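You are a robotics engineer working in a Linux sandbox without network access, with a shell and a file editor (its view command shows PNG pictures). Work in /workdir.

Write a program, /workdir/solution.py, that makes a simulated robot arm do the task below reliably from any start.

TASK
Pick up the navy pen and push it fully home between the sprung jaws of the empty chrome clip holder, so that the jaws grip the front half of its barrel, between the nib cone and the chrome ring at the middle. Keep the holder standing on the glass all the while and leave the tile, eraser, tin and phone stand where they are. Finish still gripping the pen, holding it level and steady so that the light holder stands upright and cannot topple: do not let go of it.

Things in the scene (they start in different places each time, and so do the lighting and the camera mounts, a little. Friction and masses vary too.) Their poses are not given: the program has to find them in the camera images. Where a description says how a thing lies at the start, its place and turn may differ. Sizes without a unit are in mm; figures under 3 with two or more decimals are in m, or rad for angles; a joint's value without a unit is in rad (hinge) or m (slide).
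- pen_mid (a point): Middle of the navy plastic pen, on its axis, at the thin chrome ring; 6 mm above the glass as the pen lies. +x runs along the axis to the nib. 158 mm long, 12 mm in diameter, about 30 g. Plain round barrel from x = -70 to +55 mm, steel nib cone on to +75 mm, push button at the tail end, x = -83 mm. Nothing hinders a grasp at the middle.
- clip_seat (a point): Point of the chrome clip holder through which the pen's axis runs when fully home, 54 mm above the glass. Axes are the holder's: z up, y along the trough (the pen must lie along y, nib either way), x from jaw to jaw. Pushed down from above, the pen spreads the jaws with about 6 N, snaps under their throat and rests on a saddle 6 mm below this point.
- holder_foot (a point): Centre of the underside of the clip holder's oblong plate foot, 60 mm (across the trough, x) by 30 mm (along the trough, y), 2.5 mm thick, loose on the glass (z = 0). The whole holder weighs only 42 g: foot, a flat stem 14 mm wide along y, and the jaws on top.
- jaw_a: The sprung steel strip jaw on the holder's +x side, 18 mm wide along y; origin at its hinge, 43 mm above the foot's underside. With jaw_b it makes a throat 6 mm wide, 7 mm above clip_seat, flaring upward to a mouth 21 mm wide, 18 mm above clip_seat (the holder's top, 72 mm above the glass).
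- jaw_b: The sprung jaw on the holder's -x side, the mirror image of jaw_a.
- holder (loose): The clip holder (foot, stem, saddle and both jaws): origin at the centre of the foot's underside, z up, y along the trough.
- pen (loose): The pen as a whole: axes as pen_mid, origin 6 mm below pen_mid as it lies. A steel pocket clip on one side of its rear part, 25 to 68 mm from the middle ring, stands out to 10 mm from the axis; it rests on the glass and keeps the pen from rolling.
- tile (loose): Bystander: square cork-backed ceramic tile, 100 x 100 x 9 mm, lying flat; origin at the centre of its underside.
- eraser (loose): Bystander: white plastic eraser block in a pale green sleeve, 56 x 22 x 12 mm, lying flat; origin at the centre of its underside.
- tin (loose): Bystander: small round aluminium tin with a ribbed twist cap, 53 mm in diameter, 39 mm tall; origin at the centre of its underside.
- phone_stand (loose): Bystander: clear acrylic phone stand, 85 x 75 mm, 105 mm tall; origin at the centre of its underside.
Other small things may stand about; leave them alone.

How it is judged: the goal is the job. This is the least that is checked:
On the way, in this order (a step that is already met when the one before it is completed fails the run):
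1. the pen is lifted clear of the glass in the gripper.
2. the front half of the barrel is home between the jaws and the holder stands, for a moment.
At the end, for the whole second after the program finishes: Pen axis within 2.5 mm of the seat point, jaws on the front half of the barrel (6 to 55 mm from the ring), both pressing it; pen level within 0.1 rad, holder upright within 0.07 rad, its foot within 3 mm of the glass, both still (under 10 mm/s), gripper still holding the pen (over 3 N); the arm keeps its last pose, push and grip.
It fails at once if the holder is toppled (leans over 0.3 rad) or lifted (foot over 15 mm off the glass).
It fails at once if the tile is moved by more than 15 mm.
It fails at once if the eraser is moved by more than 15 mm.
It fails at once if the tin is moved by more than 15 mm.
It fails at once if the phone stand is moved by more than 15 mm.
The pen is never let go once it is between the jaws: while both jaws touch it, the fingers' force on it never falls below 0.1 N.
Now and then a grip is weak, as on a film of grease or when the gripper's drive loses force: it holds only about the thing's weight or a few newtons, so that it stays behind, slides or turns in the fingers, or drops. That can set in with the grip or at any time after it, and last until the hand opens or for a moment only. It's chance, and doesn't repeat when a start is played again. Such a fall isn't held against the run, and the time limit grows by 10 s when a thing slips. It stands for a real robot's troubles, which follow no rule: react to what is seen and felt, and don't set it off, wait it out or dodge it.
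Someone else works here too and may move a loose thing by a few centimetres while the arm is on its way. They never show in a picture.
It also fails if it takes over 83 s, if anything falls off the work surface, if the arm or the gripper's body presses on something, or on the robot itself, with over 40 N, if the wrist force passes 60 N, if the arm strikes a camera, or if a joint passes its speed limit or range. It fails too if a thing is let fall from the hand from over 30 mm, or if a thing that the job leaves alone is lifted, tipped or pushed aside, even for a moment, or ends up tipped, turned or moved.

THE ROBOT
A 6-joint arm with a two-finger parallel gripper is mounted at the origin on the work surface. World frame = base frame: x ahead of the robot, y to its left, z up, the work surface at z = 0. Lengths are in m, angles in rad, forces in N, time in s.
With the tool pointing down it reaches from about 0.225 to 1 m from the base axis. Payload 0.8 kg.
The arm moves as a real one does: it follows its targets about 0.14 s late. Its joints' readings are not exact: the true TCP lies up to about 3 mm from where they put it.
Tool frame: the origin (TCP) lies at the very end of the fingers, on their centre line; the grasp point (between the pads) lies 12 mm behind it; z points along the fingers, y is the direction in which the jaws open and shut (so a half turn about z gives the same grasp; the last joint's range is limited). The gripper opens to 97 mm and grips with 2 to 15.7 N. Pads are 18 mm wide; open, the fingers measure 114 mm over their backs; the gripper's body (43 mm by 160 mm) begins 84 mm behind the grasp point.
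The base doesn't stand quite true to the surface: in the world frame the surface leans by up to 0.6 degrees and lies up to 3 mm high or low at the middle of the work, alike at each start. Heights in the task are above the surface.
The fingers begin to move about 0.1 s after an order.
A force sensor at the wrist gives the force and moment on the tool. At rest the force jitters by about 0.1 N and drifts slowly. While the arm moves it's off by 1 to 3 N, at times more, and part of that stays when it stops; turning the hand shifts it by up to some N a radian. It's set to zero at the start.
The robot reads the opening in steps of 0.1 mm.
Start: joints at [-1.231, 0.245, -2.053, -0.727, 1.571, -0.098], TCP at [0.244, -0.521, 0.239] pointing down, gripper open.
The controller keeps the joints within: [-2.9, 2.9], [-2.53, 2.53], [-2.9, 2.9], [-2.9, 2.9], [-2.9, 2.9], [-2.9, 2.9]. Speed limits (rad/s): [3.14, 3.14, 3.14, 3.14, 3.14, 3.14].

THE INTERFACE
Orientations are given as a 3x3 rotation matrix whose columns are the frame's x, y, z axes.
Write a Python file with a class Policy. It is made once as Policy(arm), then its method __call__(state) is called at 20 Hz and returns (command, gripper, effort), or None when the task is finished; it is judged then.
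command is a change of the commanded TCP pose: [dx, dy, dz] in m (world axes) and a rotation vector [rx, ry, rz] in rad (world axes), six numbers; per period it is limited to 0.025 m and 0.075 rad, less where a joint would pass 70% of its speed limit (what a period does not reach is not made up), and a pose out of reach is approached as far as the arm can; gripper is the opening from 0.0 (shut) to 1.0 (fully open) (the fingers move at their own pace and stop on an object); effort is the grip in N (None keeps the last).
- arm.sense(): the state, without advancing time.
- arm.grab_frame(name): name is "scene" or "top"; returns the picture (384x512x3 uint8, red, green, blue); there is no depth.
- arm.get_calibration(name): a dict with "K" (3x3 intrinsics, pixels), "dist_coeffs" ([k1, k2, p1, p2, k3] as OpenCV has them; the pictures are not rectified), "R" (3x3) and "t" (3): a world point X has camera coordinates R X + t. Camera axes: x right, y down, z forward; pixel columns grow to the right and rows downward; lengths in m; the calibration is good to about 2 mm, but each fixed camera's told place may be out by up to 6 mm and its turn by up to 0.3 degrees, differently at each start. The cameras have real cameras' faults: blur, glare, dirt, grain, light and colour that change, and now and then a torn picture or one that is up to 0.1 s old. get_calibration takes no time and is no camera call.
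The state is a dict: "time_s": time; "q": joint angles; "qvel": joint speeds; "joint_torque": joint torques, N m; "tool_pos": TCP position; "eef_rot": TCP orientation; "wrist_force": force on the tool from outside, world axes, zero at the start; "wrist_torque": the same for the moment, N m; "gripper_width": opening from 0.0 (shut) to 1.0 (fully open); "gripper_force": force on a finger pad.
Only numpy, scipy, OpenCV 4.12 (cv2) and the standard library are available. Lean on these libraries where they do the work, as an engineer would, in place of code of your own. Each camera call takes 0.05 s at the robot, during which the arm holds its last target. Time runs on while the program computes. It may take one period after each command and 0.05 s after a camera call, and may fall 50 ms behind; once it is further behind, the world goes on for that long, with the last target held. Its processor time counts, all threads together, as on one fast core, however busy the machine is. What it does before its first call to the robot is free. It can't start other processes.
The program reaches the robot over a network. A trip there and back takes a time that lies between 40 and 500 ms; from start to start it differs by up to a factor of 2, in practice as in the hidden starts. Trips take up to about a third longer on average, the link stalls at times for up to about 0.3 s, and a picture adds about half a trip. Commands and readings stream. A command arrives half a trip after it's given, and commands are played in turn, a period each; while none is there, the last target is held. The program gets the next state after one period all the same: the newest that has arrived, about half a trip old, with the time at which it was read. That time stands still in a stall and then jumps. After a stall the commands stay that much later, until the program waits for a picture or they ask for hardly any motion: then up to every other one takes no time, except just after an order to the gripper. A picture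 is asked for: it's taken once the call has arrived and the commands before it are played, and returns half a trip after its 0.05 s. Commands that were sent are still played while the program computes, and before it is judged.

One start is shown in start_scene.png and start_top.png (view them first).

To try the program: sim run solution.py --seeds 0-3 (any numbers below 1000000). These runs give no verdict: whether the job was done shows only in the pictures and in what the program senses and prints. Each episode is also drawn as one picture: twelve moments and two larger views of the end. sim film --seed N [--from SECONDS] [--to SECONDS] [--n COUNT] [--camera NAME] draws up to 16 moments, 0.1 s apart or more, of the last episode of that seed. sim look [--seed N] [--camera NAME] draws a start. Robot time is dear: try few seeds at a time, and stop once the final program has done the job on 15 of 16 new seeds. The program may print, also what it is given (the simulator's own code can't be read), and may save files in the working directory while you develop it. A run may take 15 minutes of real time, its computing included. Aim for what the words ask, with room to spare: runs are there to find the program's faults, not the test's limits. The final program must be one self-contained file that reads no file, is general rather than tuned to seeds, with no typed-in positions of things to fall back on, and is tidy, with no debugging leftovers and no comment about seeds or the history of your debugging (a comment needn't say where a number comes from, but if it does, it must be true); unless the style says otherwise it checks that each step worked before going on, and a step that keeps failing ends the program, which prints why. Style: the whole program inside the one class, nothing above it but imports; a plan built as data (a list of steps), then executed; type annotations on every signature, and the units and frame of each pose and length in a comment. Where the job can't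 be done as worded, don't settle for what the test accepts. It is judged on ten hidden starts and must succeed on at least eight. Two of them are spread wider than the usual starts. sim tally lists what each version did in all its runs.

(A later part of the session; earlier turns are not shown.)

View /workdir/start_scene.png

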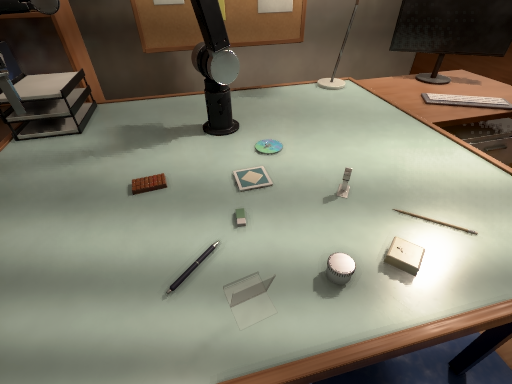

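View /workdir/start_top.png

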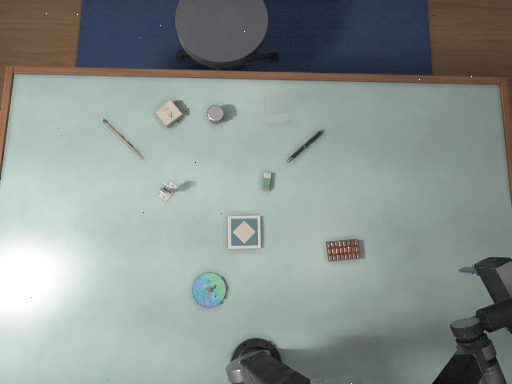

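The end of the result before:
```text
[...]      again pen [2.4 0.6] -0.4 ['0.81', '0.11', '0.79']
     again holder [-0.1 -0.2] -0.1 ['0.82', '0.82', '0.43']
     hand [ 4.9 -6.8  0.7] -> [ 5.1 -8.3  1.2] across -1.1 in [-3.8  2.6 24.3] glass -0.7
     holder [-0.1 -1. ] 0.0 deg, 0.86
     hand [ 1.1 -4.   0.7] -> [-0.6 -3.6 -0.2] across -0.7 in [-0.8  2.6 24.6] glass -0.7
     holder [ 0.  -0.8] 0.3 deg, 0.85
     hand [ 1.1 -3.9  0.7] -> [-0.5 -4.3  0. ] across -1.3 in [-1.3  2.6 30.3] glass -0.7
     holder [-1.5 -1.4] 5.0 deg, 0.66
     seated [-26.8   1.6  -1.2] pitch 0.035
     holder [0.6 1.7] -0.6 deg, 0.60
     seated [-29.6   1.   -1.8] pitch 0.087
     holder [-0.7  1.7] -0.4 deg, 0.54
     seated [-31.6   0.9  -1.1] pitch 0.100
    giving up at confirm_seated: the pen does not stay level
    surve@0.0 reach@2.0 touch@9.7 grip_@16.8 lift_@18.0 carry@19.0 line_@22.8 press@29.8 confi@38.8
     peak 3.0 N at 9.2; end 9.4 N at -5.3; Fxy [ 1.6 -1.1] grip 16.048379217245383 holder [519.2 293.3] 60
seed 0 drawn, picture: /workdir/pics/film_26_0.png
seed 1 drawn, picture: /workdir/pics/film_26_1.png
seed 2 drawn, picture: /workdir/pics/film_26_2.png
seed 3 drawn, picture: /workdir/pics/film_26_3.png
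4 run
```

```bash
cd /workdir; cat > dev/l2.py <<'E'
import sys,pickle,numpy as np
np.set_printoptions(precision=1,suppress=True,linewidth=200)
L=pickle.load(open('/workdir/logs/r%s.pk'%sys.argv[1],'rb'));k=int(sys.argv[3])
for i,(tag,p,s) in enumerate(L['log']):
    if tag[:5] in sys.argv[2].split(',') and i%k==0:
        R=s['eef_rot'];print(tag[:5],'%.2f'%s['time_s'],'cz %.1f'%(p[2]*1e3),(s['tool_pos']-[p[0],p[1],0])*1e3,'F',s['wrist_force']@R*[1,1,-1],'T',s['wrist_torque']@R*100,'w %.1f g %.1f'%(s['gripper_width']*97,s['gripper_force']),R[2,:2]*1e3)
E
python3 dev/l2.py 16287378 touch,grip_ 3; python3 dev/l2.py 16287357 press,confi 4
```

View /workdir/pics/film_26_1.png

```text
touch 11.47 cz 68.7 [-0.3 -0.4 70.6] F [-0.4  0.   0.3] T [ 1.  -1.1 -0.1] w 42.1 g 0.0 [1.6 0.1]
touch 13.43 cz 53.1 [ 0.3 -0.2 70.7] F [-0.1  0.1  0.1] T [-0.  -0.9  0.1] w 42.1 g 0.0 [2. 0.]
touch 13.52 cz 32.4 [ 0.5  0.1 70.7] F [-0.1  0.1  0.1] T [0.2 0.2 0. ] w 42.1 g 0.0 [2. 0.]
touch 13.75 cz 22.0 [ 0.6  0.3 70.6] F [0.1 0.1 0.3] T [ 0.   0.9 -0.2] w 42.1 g 0.0 [1.7 0.1]
touch 13.90 cz 22.0 [ 2.   0.9 63.4] F [ 0.4 -0.3  1.3] T [-0.4 -0.2  1.2] w 42.1 g 0.0 [ 5.6 -0.6]
touch 14.04 cz 22.0 [ 2.9  1.3 45.9] F [-0.2 -0.2  0.3] T [-0.7 -1.   0.3] w 42.1 g 0.0 [ 6.  -0.7]
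touch 14.17 cz 22.0 [ 2.8  0.9 30.8] F [1.5 0.5 0.7] T [-0.5 -0.6 -1. ] w 42.1 g 0.0 [ 4.1 -0.3]
touch 14.26 cz 22.0 [ 2.7  0.6 25. ] F [ 0.1 -0.4 -0.3] T [-0.   0.4 -0.5] w 42.1 g 0.0 [ 3.4 -0.2]
touch 14.47 cz 22.0 [ 1.3 -0.  23.4] F [ 0.  -0.1  0.1] T [ 1.5 -0.6 -0.2] w 42.1 g 0.0 [ 3.9 -0.3]
touch 14.63 cz 22.0 [ 0.8 -0.3 23.2] F [ 0.2 -0.4  0.3] T [-0.4 -0.7  0.2] w 42.1 g 0.0 [ 3.2 -0.2]
touch 14.78 cz 22.0 [ 0.5 -0.4 23.1] F [ 0.2 -0.3 -0.1] T [-0.5 -0.2  0.4] w 42.1 g 0.0 [ 2.8 -0.1]
touch 14.91 cz 20.5 [ 0.4 -0.5 23. ] F [ 0.1 -0.3  0.1] T [-1.1 -0.7  0.2] w 42.1 g 0.0 [ 2.6 -0.1]
touch 15.09 cz 18.2 [ 0.3 -0.5 23. ] F [-0.  -0.5  0. ] T [ 0.8 -0.4 -0.7] w 42.1 g 0.0 [ 2.5 -0. ]
touch 15.24 cz 16.0 [ 0.3 -0.5 23. ] F [ 0.1 -0.4  0.1] T [ 0.7 -0.8  0.9] w 42.1 g 0.0 [ 2.5 -0. ]
touch 15.37 cz 13.7 [ 0.3 -0.5 22.6] F [ 0.2 -0.8  0.4] T [-1.   0.8  0.4] w 42.1 g 0.0 [ 2.7 -0.1]
touch 15.55 cz 11.5 [ 0.1 -0.6 19.9] F [-0.1 -0.5  0.5] T [-2.6 -0.7  0.1] w 42.1 g 0.0 [1.7 0.1]
touch 15.65 cz 9.2 [-0.  -0.7 18.4] F [ 0.2 -0.4  0.2] T [ 0.4  0.3 -0. ] w 42.1 g 0.0 [1.5 0.1]
touch 15.75 cz 7.0 [-0.1 -0.7 16.8] F [-0.2 -0.5  0.3] T [-0.8  0.   1.3] w 42.1 g 0.0 [1.4 0.2]
touch 16.00 cz 5.5 [-0.4 -0.8 13.1] F [-0.3  0.1  0.4] T [-1.1 -0.2  0.3] w 42.1 g 0.0 [1.  0.2]
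touch 16.08 cz 5.5 [-0.4 -0.9 11.8] F [-0.2 -0.5  0.5] T [-0.6  0.   0.7] w 42.1 g 0.0 [0.9 0.2]
touch 16.25 cz 5.5 [-0.6 -1.   9.4] F [0.2 0.1 0.2] T [-0.7 -0.2 -0.1] w 42.1 g 0.0 [0.5 0.3]
touch 16.44 cz 5.0 [-0.9 -1.1  6.6] F [ 0.2 -0.3 -0.3] T [-0.2 -0.5 -1. ] w 42.1 g 0.0 [-0.1  0.4]
touch 16.56 cz 4.6 [-1.  -1.2  5.8] F [0.2 0.  0.1] T [-0.2 -0.6 -0.9] w 42.1 g 0.0 [-0.4  0.5]
touch 16.70 cz 4.1 [-1.  -1.1  5.8] F [ 0.2 -0.2  0.2] T [-0.8 -0.8  0.6] w 42.1 g 0.0 [-0.1  0.4]
touch 16.79 cz 3.7 [-1.  -1.1  5.9] F [ 0.2 -0.   0. ] T [-1.7  1.3 -0.2] w 42.1 g 0.0 [0.  0.4]
touch 17.05 cz 3.2 [-0.2 -0.8  5.5] F [ 0.1 -0.1 -0.1] T [ 0.7  0.2 -1.5] w 42.1 g 0.0 [1.3 0.2]
touch 17.19 cz 2.8 [ 0.  -0.7  5.2] F [-0.2 -0.1 -0.2] T [-0.7 -0.2  0.3] w 42.1 g 0.0 [1.6 0.1]
touch 17.33 cz 2.3 [ 0.1 -0.6  5. ] F [-0.1 -0.4 -0.1] T [ 0.6 -0.6  0.8] w 42.1 g 0.0 [1.9 0.1]
touch 17.48 cz 1.9 [ 0.2 -0.6  4.6] F [ 0.1 -0.1 -0.5] T [ 0.7 -1.  -0.6] w 42.1 g 0.0 [2. 0.]
touch 17.64 cz 1.4 [ 0.2 -0.6  4.2] F [-0.1 -0.  -0.1] T [-0.3 -0.4 -0.4] w 42.1 g 0.0 [2. 0.]
touch 17.78 cz 1.0 [ 0.2 -0.6  3.7] F [-0.2 -0.2 -0.2] T [-0.8  1.5  0.7] w 42.1 g 0.0 [2.1 0. ]
touch 17.94 cz 0.5 [ 0.2 -0.6  3.3] F [-0.1 -0.  -0.1] T [0.3 0.9 0.5] w 42.1 g 0.0 [2.1 0. ]
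touch 18.09 cz 0.1 [ 0.2 -0.6  2.8] F [ 0.1 -0.1  0.1] T [-0.4  0.2  0.2] w 42.1 g 0.0 [2.1 0. ]
touch 18.23 cz -0.4 [ 0.2 -0.6  2.4] F [ 0.3 -0.1  0.3] T [ 0.9  0.8 -0.3] w 42.1 g 0.0 [2.1 0. ]
touch 18.38 cz -0.8 [ 0.2 -0.6  2. ] F [ 0.2 -0.3  0.4] T [-1.4 -0.8  0.3] w 42.1 g 0.0 [2.1 0. ]
touch 18.52 cz -1.3 [ 0.2 -0.6  1.5] F [ 0.1 -0.6 -0.1] T [-1.9 -0.8 -0.6] w 42.1 g 0.0 [2.1 0. ]
touch 18.66 cz -1.7 [ 0.2 -0.6  1.1] F [ 0.  -0.3  0.3] T [-1.  -0.6  0.8] w 42.1 g 0.0 [2.1 0. ]
touch 18.82 cz -2.2 [ 0.2 -0.6  0.6] F [ 0.2 -0.5  0.1] T [-0.8 -0.5 -0.4] w 42.1 g 0.0 [2.1 0. ]
touch 18.97 cz -2.6 [ 0.2 -0.6  0.2] F [ 0.2 -0.7  0.1] T [ 0.  -0.1  0.6] w 42.1 g 0.0 [2.1 0. ]
touch 19.15 cz -3.1 [ 0.2 -0.6 -0.4] F [-0.  -0.4  0.2] T [0.9 0.3 0.5] w 42.1 g 0.0 [2.1 0. ]
touch 19.30 cz -3.5 [ 0.2 -0.6 -0.8] F [ 0.1 -0.4  0.2] T [-1.  -1.6  1.6] w 42.1 g 0.0 [2.1 0. ]
touch 19.35 cz -4.0 [ 0.2 -0.6 -1. ] F [-0.1 -0.3  0.1] T [-0.1 -1.  -1.8] w 42.1 g 0.0 [2.1 0. ]
touch 19.58 cz -3.6 [ 0.2 -0.6 -1.4] F [-3.9 -0.2  5.9] T [-20.8 -73.6  10.6] w 42.1 g 2.9 [2.5 0. ]
touch 19.73 cz 2.3 [ 0.3 -0.6 -1.4] F [-8.7  0.5 12.2] T [ -38.3 -164.    13. ] w 42.1 g 6.1 [3. 0.]
touch 19.85 cz 4.2 [ 0.3 -0.6 -1.4] F [-12.3   1.   16.8] T [ -53.3 -232.8   14.8] w 42.1 g 8.4 [3.3 0. ]
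touch 20.02 cz 0.9 [ 0.3 -0.6 -1.5] F [-17.4   1.7  23.5] T [ -74.  -330.3   14.9] w 42.1 g 11.8 [ 3.8 -0. ]
touch 20.18 cz -0.4 [ 0.3 -0.6 -1.5] F [-19.8   2.1  26.4] T [ -82.2 -375.3   12.6] w 42.1 g 13.2 [ 4. -0.]
touch 20.32 cz -0.4 [ 0.2 -0.6 -1.3] F [ 1.1 -0.2  0.8] T [ 1.2 13.5 -1.1] w 42.1 g 0.2 [1.6 0.1]
touch 20.44 cz -0.4 [-0.5 -0.9  0. ] F [ 0.1 -0.3  0.2] T [-0.7 -0.7  1.2] w 42.1 g 0.0 [-2.4  0.8]
touch 20.55 cz -0.4 [ 0.  -0.7  1.6] F [ 0.   0.1 -0.1] T [ 0.3 -0.4  0.2] w 42.1 g 0.0 [-0.4  0.4]
touch 20.72 cz -0.4 [ 0.5 -0.4  2. ] F [ 0.3 -0.2 -0.3] T [-0.   0.4  0.7] w 42.1 g 0.0 [2.2 0. ]
touch 20.95 cz -0.4 [ 1.2 -0.1  2.5] F [-0.1  0.  -0.1] T [-0.4  0.3 -0.2] w 42.1 g 0.0 [ 5.7 -0.6]
grip_ 21.10 cz -0.4 [ 1.1 -0.1  2.2] F [ 0.3 -0.4 -0.1] T [ 0.1 -0.7 -0.3] w 42.1 g 0.0 [ 5.5 -0.5]
grip_ 21.19 cz -0.4 [ 0.8 -0.3  1.4] F [-0.4 -0.3 -0. ] T [-0.6 -0.1  1.3] w 42.1 g 0.0 [ 4.  -0.3]
grip_ 21.30 cz -0.4 [ 0.6 -0.4  0.9] F [-0.1 -0.6 -0.2] T [-1.5 -0.   0.8] w 42.1 g 0.0 [ 3.  -0.1]
grip_ 21.53 cz -0.4 [ 0.5 -0.4  0.6] F [ 0.  -0.2  0. ] T [-0.8 -0.4  0.4] w 42.1 g 0.0 [ 2.8 -0.1]
grip_ 21.62 cz -0.4 [ 0.5 -0.4  0.5] F [ 0.  -0.2 -0. ] T [-0.9 -0.5  1.6] w 38.7 g 0.0 [ 2.7 -0.1]
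grip_ 21.84 cz -0.4 [ 0.5 -0.4  0.5] F [0.1 0.  0. ] T [ 0.6  1.  -1.2] w 27.1 g 0.0 [ 2.7 -0.1]
grip_ 21.94 cz -0.4 [ 0.5 -0.4  0.5] F [-0.1 -0.   0.1] T [2.  0.2 1. ] w 21.1 g 0.0 [ 2.7 -0.1]
grip_ 22.11 cz -0.4 [ 0.5 -0.5  0.5] F [-0.   0.1  0.2] T [ 1.1 -0.1 -0.4] w 11.6 g 15.8 [ 2.7 -0. ]
grip_ 22.29 cz -0.4 [ 0.5 -0.4  0.5] F [ 0.1 -0.2  0.2] T [ 0.9  0.2 -1. ] w 11.6 g 15.7 [ 2.7 -0.1]
grip_ 22.39 cz -0.4 [ 0.5 -0.4  0.5] F [ 0.1 -0.1  0.2] T [-0.1 -0.2 -0.3] w 11.6 g 15.7 [ 2.7 -0.1]
press 30.17 cz 79.5 [ 0.  -1.1 85.6] F [ 0.1  0.4 -0.8] T [ 0.6  0.3 -0.7] w 11.6 g 15.7 [-23.4   1. ]
press 30.33 cz 77.3 [ 0.  -1.2 85.6] F [ 0.1  0.5 -0.9] T [-0.5  1.5  0.1] w 11.6 g 15.7 [-23.4   1. ]
press 30.57 cz 77.3 [ 0.9 -0.  85.2] F [ 0.3  0.3 -0.6] T [0.8 0.9 1.2] w 11.6 g 15.7 [-23.3  -5.5]
press 30.75 cz 77.3 [ 0.6 -0.4 80.2] F [ 0.3  0.1 -0.4] T [-1.2  1.5  0.2] w 11.6 g 15.7 [-26.8  -2.1]
press 30.95 cz 77.3 [ 0.4 -0.5 78.7] F [-0.1 -0.  -0.2] T [-0.   1.5  1.1] w 11.6 g 15.7 [-27.8  -0.7]
press 31.18 cz 77.3 [ 0.4 -0.6 78.3] F [-0.1  0.  -0.3] T [ 0.5  3.2 -0.3] w 11.6 g 15.7 [-28.1  -0.3]
press 31.35 cz 76.1 [ 0.4 -0.6 78.2] F [-0.   0.1 -0.5] T [-0.5  2.9 -0.1] w 11.6 g 15.7 [-28.1  -0.2]
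press 31.57 cz 74.9 [ 0.4 -0.6 78.1] F [ 0.1  0.1 -0.2] T [-0.4  0.4  1.1] w 11.6 g 15.7 [-28.   -0.3]
press 31.77 cz 73.7 [ 0.5 -0.5 77.2] F [ 0.4  0.4 -0.3] T [0.1 1.9 0.7] w 11.6 g 15.7 [-28.   -0.4]
press 31.98 cz 72.5 [ 0.7 -0.4 76. ] F [ 0.2  0.  -0.6] T [-0.8  3.2 -0.2] w 11.6 g 15.7 [-27.8  -0.7]
press 32.15 cz 71.3 [ 0.8 -0.4 75.1] F [-0.1  0.1 -0.6] T [-0.5  1.4 -1.2] w 11.6 g 15.7 [-27.7  -0.9]
press 32.38 cz 70.1 [ 1.  -0.3 73.8] F [-0.3  0.7 -0.6] T [ 0.7  1.  -0.3] w 11.6 g 15.7 [-27.5  -1.2]
press 32.58 cz 68.9 [ 1.1 -0.2 72.7] F [ 0.2  0.4 -0.7] T [-1.3  1.8  0.3] w 11.6 g 15.7 [-27.4  -1.5]
press 32.77 cz 67.7 [ 1.3 -0.1 71.7] F [-0.1  0.1 -0.3] T [-0.4  0.  -1.1] w 11.6 g 15.7 [-27.2  -1.7]
press 32.98 cz 66.5 [ 1.4 -0.1 70.5] F [ 0.1  0.4 -0.4] T [0.5 2.8 0.3] w 11.6 g 15.7 [-27.1  -1.9]
press 33.16 cz 65.3 [ 0.7 -0.4 69. ] F [-0.1  0.3 -0.6] T [0.2 0.9 0.1] w 11.6 g 15.7 [-27.8  -0.7]
press 33.37 cz 64.1 [ 0.4 -0.6 67.5] F [ 0.3  0.2 -0.4] T [-0.8  1.9 -0.1] w 11.6 g 15.7 [-28.1  -0.2]
press 33.58 cz 62.9 [ 0.3 -0.6 66.2] F [ 0.2  0.2 -0.6] T [ 0.4  0.3 -0.7] w 11.6 g 15.7 [-28.2  -0.1]
press 33.77 cz 61.7 [ 0.3 -0.6 65.1] F [ 0.2  0.  -0.7] T [ 1.   2.2 -0.1] w 11.6 g 15.7 [-28.2  -0. ]
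press 33.97 cz 60.5 [ 0.3 -0.6 63.9] F [ 0.  -0.1 -0.6] T [-0.5  2.6 -1.3] w 11.6 g 15.7 [-28.2  -0. ]
press 34.17 cz 59.3 [ 0.5 -0.5 63. ] F [-0.   0.1  0.9] T [-2.   2.7  1.2] w 11.6 g 15.7 [-27.7  -0.8]
press 34.38 cz 58.1 [ 0.6 -0.5 61.9] F [-0.3  0.1  1.9] T [-1.3  6.8 -0.4] w 11.6 g 15.7 [-27.5  -1.1]
press 34.58 cz 56.9 [ 0.8 -0.4 60.7] F [0.  0.1 2.6] T [-3.6  6.1  1.2] w 11.6 g 15.7 [-27.4  -1.3]
press 34.74 cz 55.7 [ 0.7 -0.4 59.6] F [0.2 0.1 2. ] T [-3.3  6.6  1.1] w 11.6 g 15.7 [-27.6  -0.9]
press 34.97 cz 54.5 [-0.1 -0.8 57.6] F [ 0.2 -0.4  1.1] T [5.6 5.3 0.3] w 11.6 g 15.7 [-28.7   0.9]
press 35.18 cz 54.5 [-0.2 -0.8 56.2] F [-0.  0. -0.] T [ 3.2  3.8 -0.1] w 11.6 g 15.7 [-28.9   1.1]
press 35.33 cz 54.4 [-0.2 -0.9 55.3] F [-0.   0.2 -0.6] T [ 2.4  1.7 -1.4] w 11.6 g 15.7 [-29.    1.3]
press 35.55 cz 54.0 [-0.2 -0.8 54.9] F [-0.3  0.2 -0.5] T [-0.3  2.  -0.7] w 11.6 g 15.7 [-28.8   1. ]
press 35.77 cz 53.6 [-0.1 -0.8 55. ] F [ 0.2  0.2 -0.8] T [ 0.6  0.4 -0.2] w 11.6 g 15.7 [-28.6   0.6]
press 35.97 cz 53.2 [ 0.1 -0.7 55. ] F [-0.1  0.3 -0.7] T [0.3 0.7 1.1] w 11.6 g 15.7 [-28.2  -0. ]
press 36.15 cz 52.8 [-0.  -0.8 54.2] F [-0.2  0.2 -1. ] T [-1.2  0.1  0.7] w 11.6 g 15.7 [-28.6   0.6]
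press 36.33 cz 52.4 [ 0.  -0.7 53.9] F [-0.2  0.1 -0.9] T [-0.2  1.6 -0.2] w 11.6 g 15.7 [-28.5   0.5]
press 36.58 cz 52.0 [ 0.1 -0.7 53.5] F [-0.2  0.3 -0.8] T [-1.1 -0.2  0.3] w 11.6 g 15.7 [-28.4   0.3]
press 36.77 cz 51.6 [ 0.1 -0.7 53.2] F [-0.1  0.1 -1. ] T [-0.8  1.1  0.4] w 11.6 g 15.7 [-28.4   0.3]
press 36.94 cz 51.2 [ 0.1 -0.7 52.8] F [ 0.1  0.2 -0.9] T [-0.2  0.9  0.3] w 11.6 g 15.7 [-28.4   0.2]
press 37.15 cz 50.8 [ 0.1 -0.7 52.4] F [ 0.2 -0.  -0.8] T [0.1 1.  1.2] w 11.6 g 15.7 [-28.3   0.2]
press 37.38 cz 50.4 [ 0.2 -0.7 52.2] F [ 0.2 -0.  -0.5] T [0.1 1.  0.5] w 11.6 g 15.7 [-28.3   0. ]
press 37.57 cz 50.0 [ 0.2 -0.7 51.6] F [ 0.1 -0.  -0.8] T [0.3 0.6 0.3] w 11.6 g 15.7 [-28.3   0.1]
press 37.77 cz 49.6 [ 0.2 -0.6 51.2] F [ 0.1  0.  -0.8] T [0.6 1.2 0.7] w 11.6 g 15.7 [-28.2   0. ]
press 37.98 cz 49.2 [ 0.3 -0.6 50.8] F [-0.1 -0.1 -1.2] T [-0.2  1.2  0.5] w 11.6 g 15.7 [-28.2  -0. ]
press 38.18 cz 48.8 [ 0.3 -0.6 50.4] F [-0.   0.2 -0.9] T [-0.   0.7  0.1] w 11.6 g 15.7 [-28.2  -0.1]
press 38.38 cz 48.4 [ 0.3 -0.6 50.1] F [ 0.   0.3 -0.6] T [-1.5  1.  -0.3] w 11.6 g 15.7 [-28.1  -0.2]
press 38.57 cz 48.0 [ 0.2 -0.2 49.8] F [0.1 0.6 0.2] T [-2.3  1.1  0.5] w 11.6 g 15.7 [-27.9  -0.5]
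confi 38.77 cz 47.7 [ 0.2 -0.1 49.5] F [-0.3  0.4  1.1] T [-1.9 -0.8  1.4] w 11.6 g 15.7 [-27.8  -0.8]
confi 38.96 cz 47.7 [ 0.3 -0.1 49.2] F [-0.8  0.3  2.1] T [-2.4 -2.2  1.6] w 11.6 g 15.7 [-27.7  -1. ]
confi 39.17 cz 47.7 [ 0.4 -0.1 49. ] F [-0.6  0.6  4. ] T [-9.6 -4.1  0.8] w 11.6 g 15.7 [-27.5  -1.2]
confi 39.33 cz 47.7 [ 0.4 -0.1 49. ] F [-0.8  0.6  4.5] T [-8.5 -4.4  0.5] w 11.6 g 15.7 [-27.6  -1.1]
confi 41.76 cz 49.6 [ 0.2 -0.1 48.9] F [-1.   0.7  5.3] T [-10.6  -6.6   1.1] w 11.6 g 15.7 [-27.6  -1.1]
confi 41.93 cz 50.8 [ 0.1 -0.1 48.9] F [0.2 1.1 5.3] T [-18.5  14.9   1.1] w 11.6 g 15.7 [-27.9  -1.2]
confi 42.15 cz 50.8 [-2.8  1.4 47.3] F [ 1.  -0.7  9. ] T [ 8.7 27.1 -0.7] w 11.6 g 15.7 [-51.9   2.3]
confi 42.33 cz 50.8 [-2.8  1.4 47. ] F [ 0.6 -0.2  9.9] T [ 5.4 27.5  0.9] w 11.6 g 15.7 [-62.5   3.7]
confi 42.52 cz 50.8 [-2.9  1.5 46.9] F [ 0.6 -0.1  9.7] T [ 4.8 25.3 -0.2] w 11.6 g 15.7 [-64.1   3.9]
confi 42.73 cz 50.8 [-2.9  1.5 46.9] F [ 0.6 -0.4  9.8] T [ 5.7 24.9  0.5] w 11.6 g 15.7 [-64.2   3.9]
confi 42.95 cz 50.7 [-2.9  1.5 46.9] F [ 0.6 -0.4  9.8] T [ 5.1 25.3 -1.1] w 11.6 g 15.7 [-64.2   3.9]
confi 43.12 cz 50.7 [-2.9  1.5 46.9] F [ 0.6 -0.5  9.8] T [ 4.7 26.6  0.4] w 11.6 g 15.7 [-64.2   3.9]
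confi 43.34 cz 50.7 [-2.9  1.5 46.9] F [ 0.7 -0.3  9.9] T [ 3.6 25.8  0.2] w 11.6 g 15.7 [-64.2   3.9]
confi 43.53 cz 50.7 [-2.9  1.5 46.9] F [ 0.5 -0.3  9.8] T [ 4.6 25.3 -2.3] w 11.6 g 15.7 [-64.2   3.9]
confi 46.03 cz 50.5 [-1.2  0.6 46.9] F [ 0.7 -0.3  9.7] T [ 3.9 25.9  0.2] w 11.6 g 15.7 [-64.2   3.9]
confi 46.24 cz 50.2 [-0.2  0.1 46.6] F [ 0.1 -0.6 10.6] T [ 8.1 23.8 -0.3] w 11.6 g 15.7 [-70.4   3.9]
confi 46.45 cz 50.2 [-1.9  1.  46.4] F [ 0.5 -0.3  9.1] T [13.3 27.7 -2. ] w 11.6 g 16.0 [-114.6    4.2]
confi 46.63 cz 50.2 [-2.7  1.2 46.4] F [0.2 0.2 9.5] T [ 5.9 25.4 -1.3] w 11.6 g 16.1 [-145.     4.1]
confi 46.86 cz 50.2 [-3.1  1.4 46.3] F [ 0.4 -0.5  9. ] T [10.8 25.1 -0.3] w 11.6 g 16.0 [-150.9    4. ]
confi 47.04 cz 50.2 [-3.1  1.5 46.3] F [ 0.5 -0.5  9. ] T [10.4 24.4 -0.6] w 11.6 g 16.0 [-151.3    4.1]
confi 47.24 cz 50.1 [-3.1  1.5 46.3] F [ 0.2 -0.6  8.8] T [10.4 24.8 -2.2] w 11.6 g 16.1 [-151.3    4.1]
confi 47.45 cz 50.1 [-3.1  1.5 46.3] F [ 0.4 -0.5  8.9] T [ 9.1 23.9 -0.9] w 11.6 g 16.1 [-151.3    4.1]
confi 47.66 cz 50.1 [-3.1  1.5 46.3] F [ 0.3 -0.5  8.9] T [10.3 23.8 -1.4] w 11.6 g 16.1 [-151.3    4.1]
confi 47.82 cz 50.1 [-3.1  1.5 46.3] F [ 0.2 -0.6  8.9] T [11.1 22.6 -1.3] w 11.6 g 16.1 [-151.3    4.1]
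confi 50.25 cz 50.2 [-2.2  1.  46.3] F [ 0.3 -0.5  9. ] T [10.3 23.7  0.7] w 11.6 g 16.1 [-151.3    4.1]
confi 50.45 cz 50.2 [-0.1 -0.  46.3] F [ 0.6 -0.2  9.3] T [11.5 25.1  0.3] w 11.6 g 16.0 [-152.2    4. ]
confi 50.65 cz 50.2 [-1.2  0.6 45.7] F [-0.1 -1.4  8.2] T [16.7 18.  -2.9] w 11.6 g 16.1 [-183.9    4.6]
confi 50.85 cz 50.2 [-2.8  1.1 46. ] F [-0.6  0.3  8.9] T [-1.2 16.2 -1.3] w 11.6 g 16.0 [-233.9    4.9]
confi 51.01 cz 50.2 [-3.3  1.3 46.1] F [-0.7 -0.1  8.8] T [ 2.1 11.7 -1. ] w 11.6 g 16.0 [-247.8    4.6]
confi 51.25 cz 50.2 [-3.4  1.4 46. ] F [-0.8  0.   9.2] T [-1.1 14.4  0.8] w 11.6 g 16.0 [-250.     4.6]
confi 51.45 cz 50.2 [-3.4  1.4 46. ] F [-0.6  0.1  9.3] T [-0.5 13.6 -0.7] w 11.6 g 16.0 [-250.1    4.6]
```

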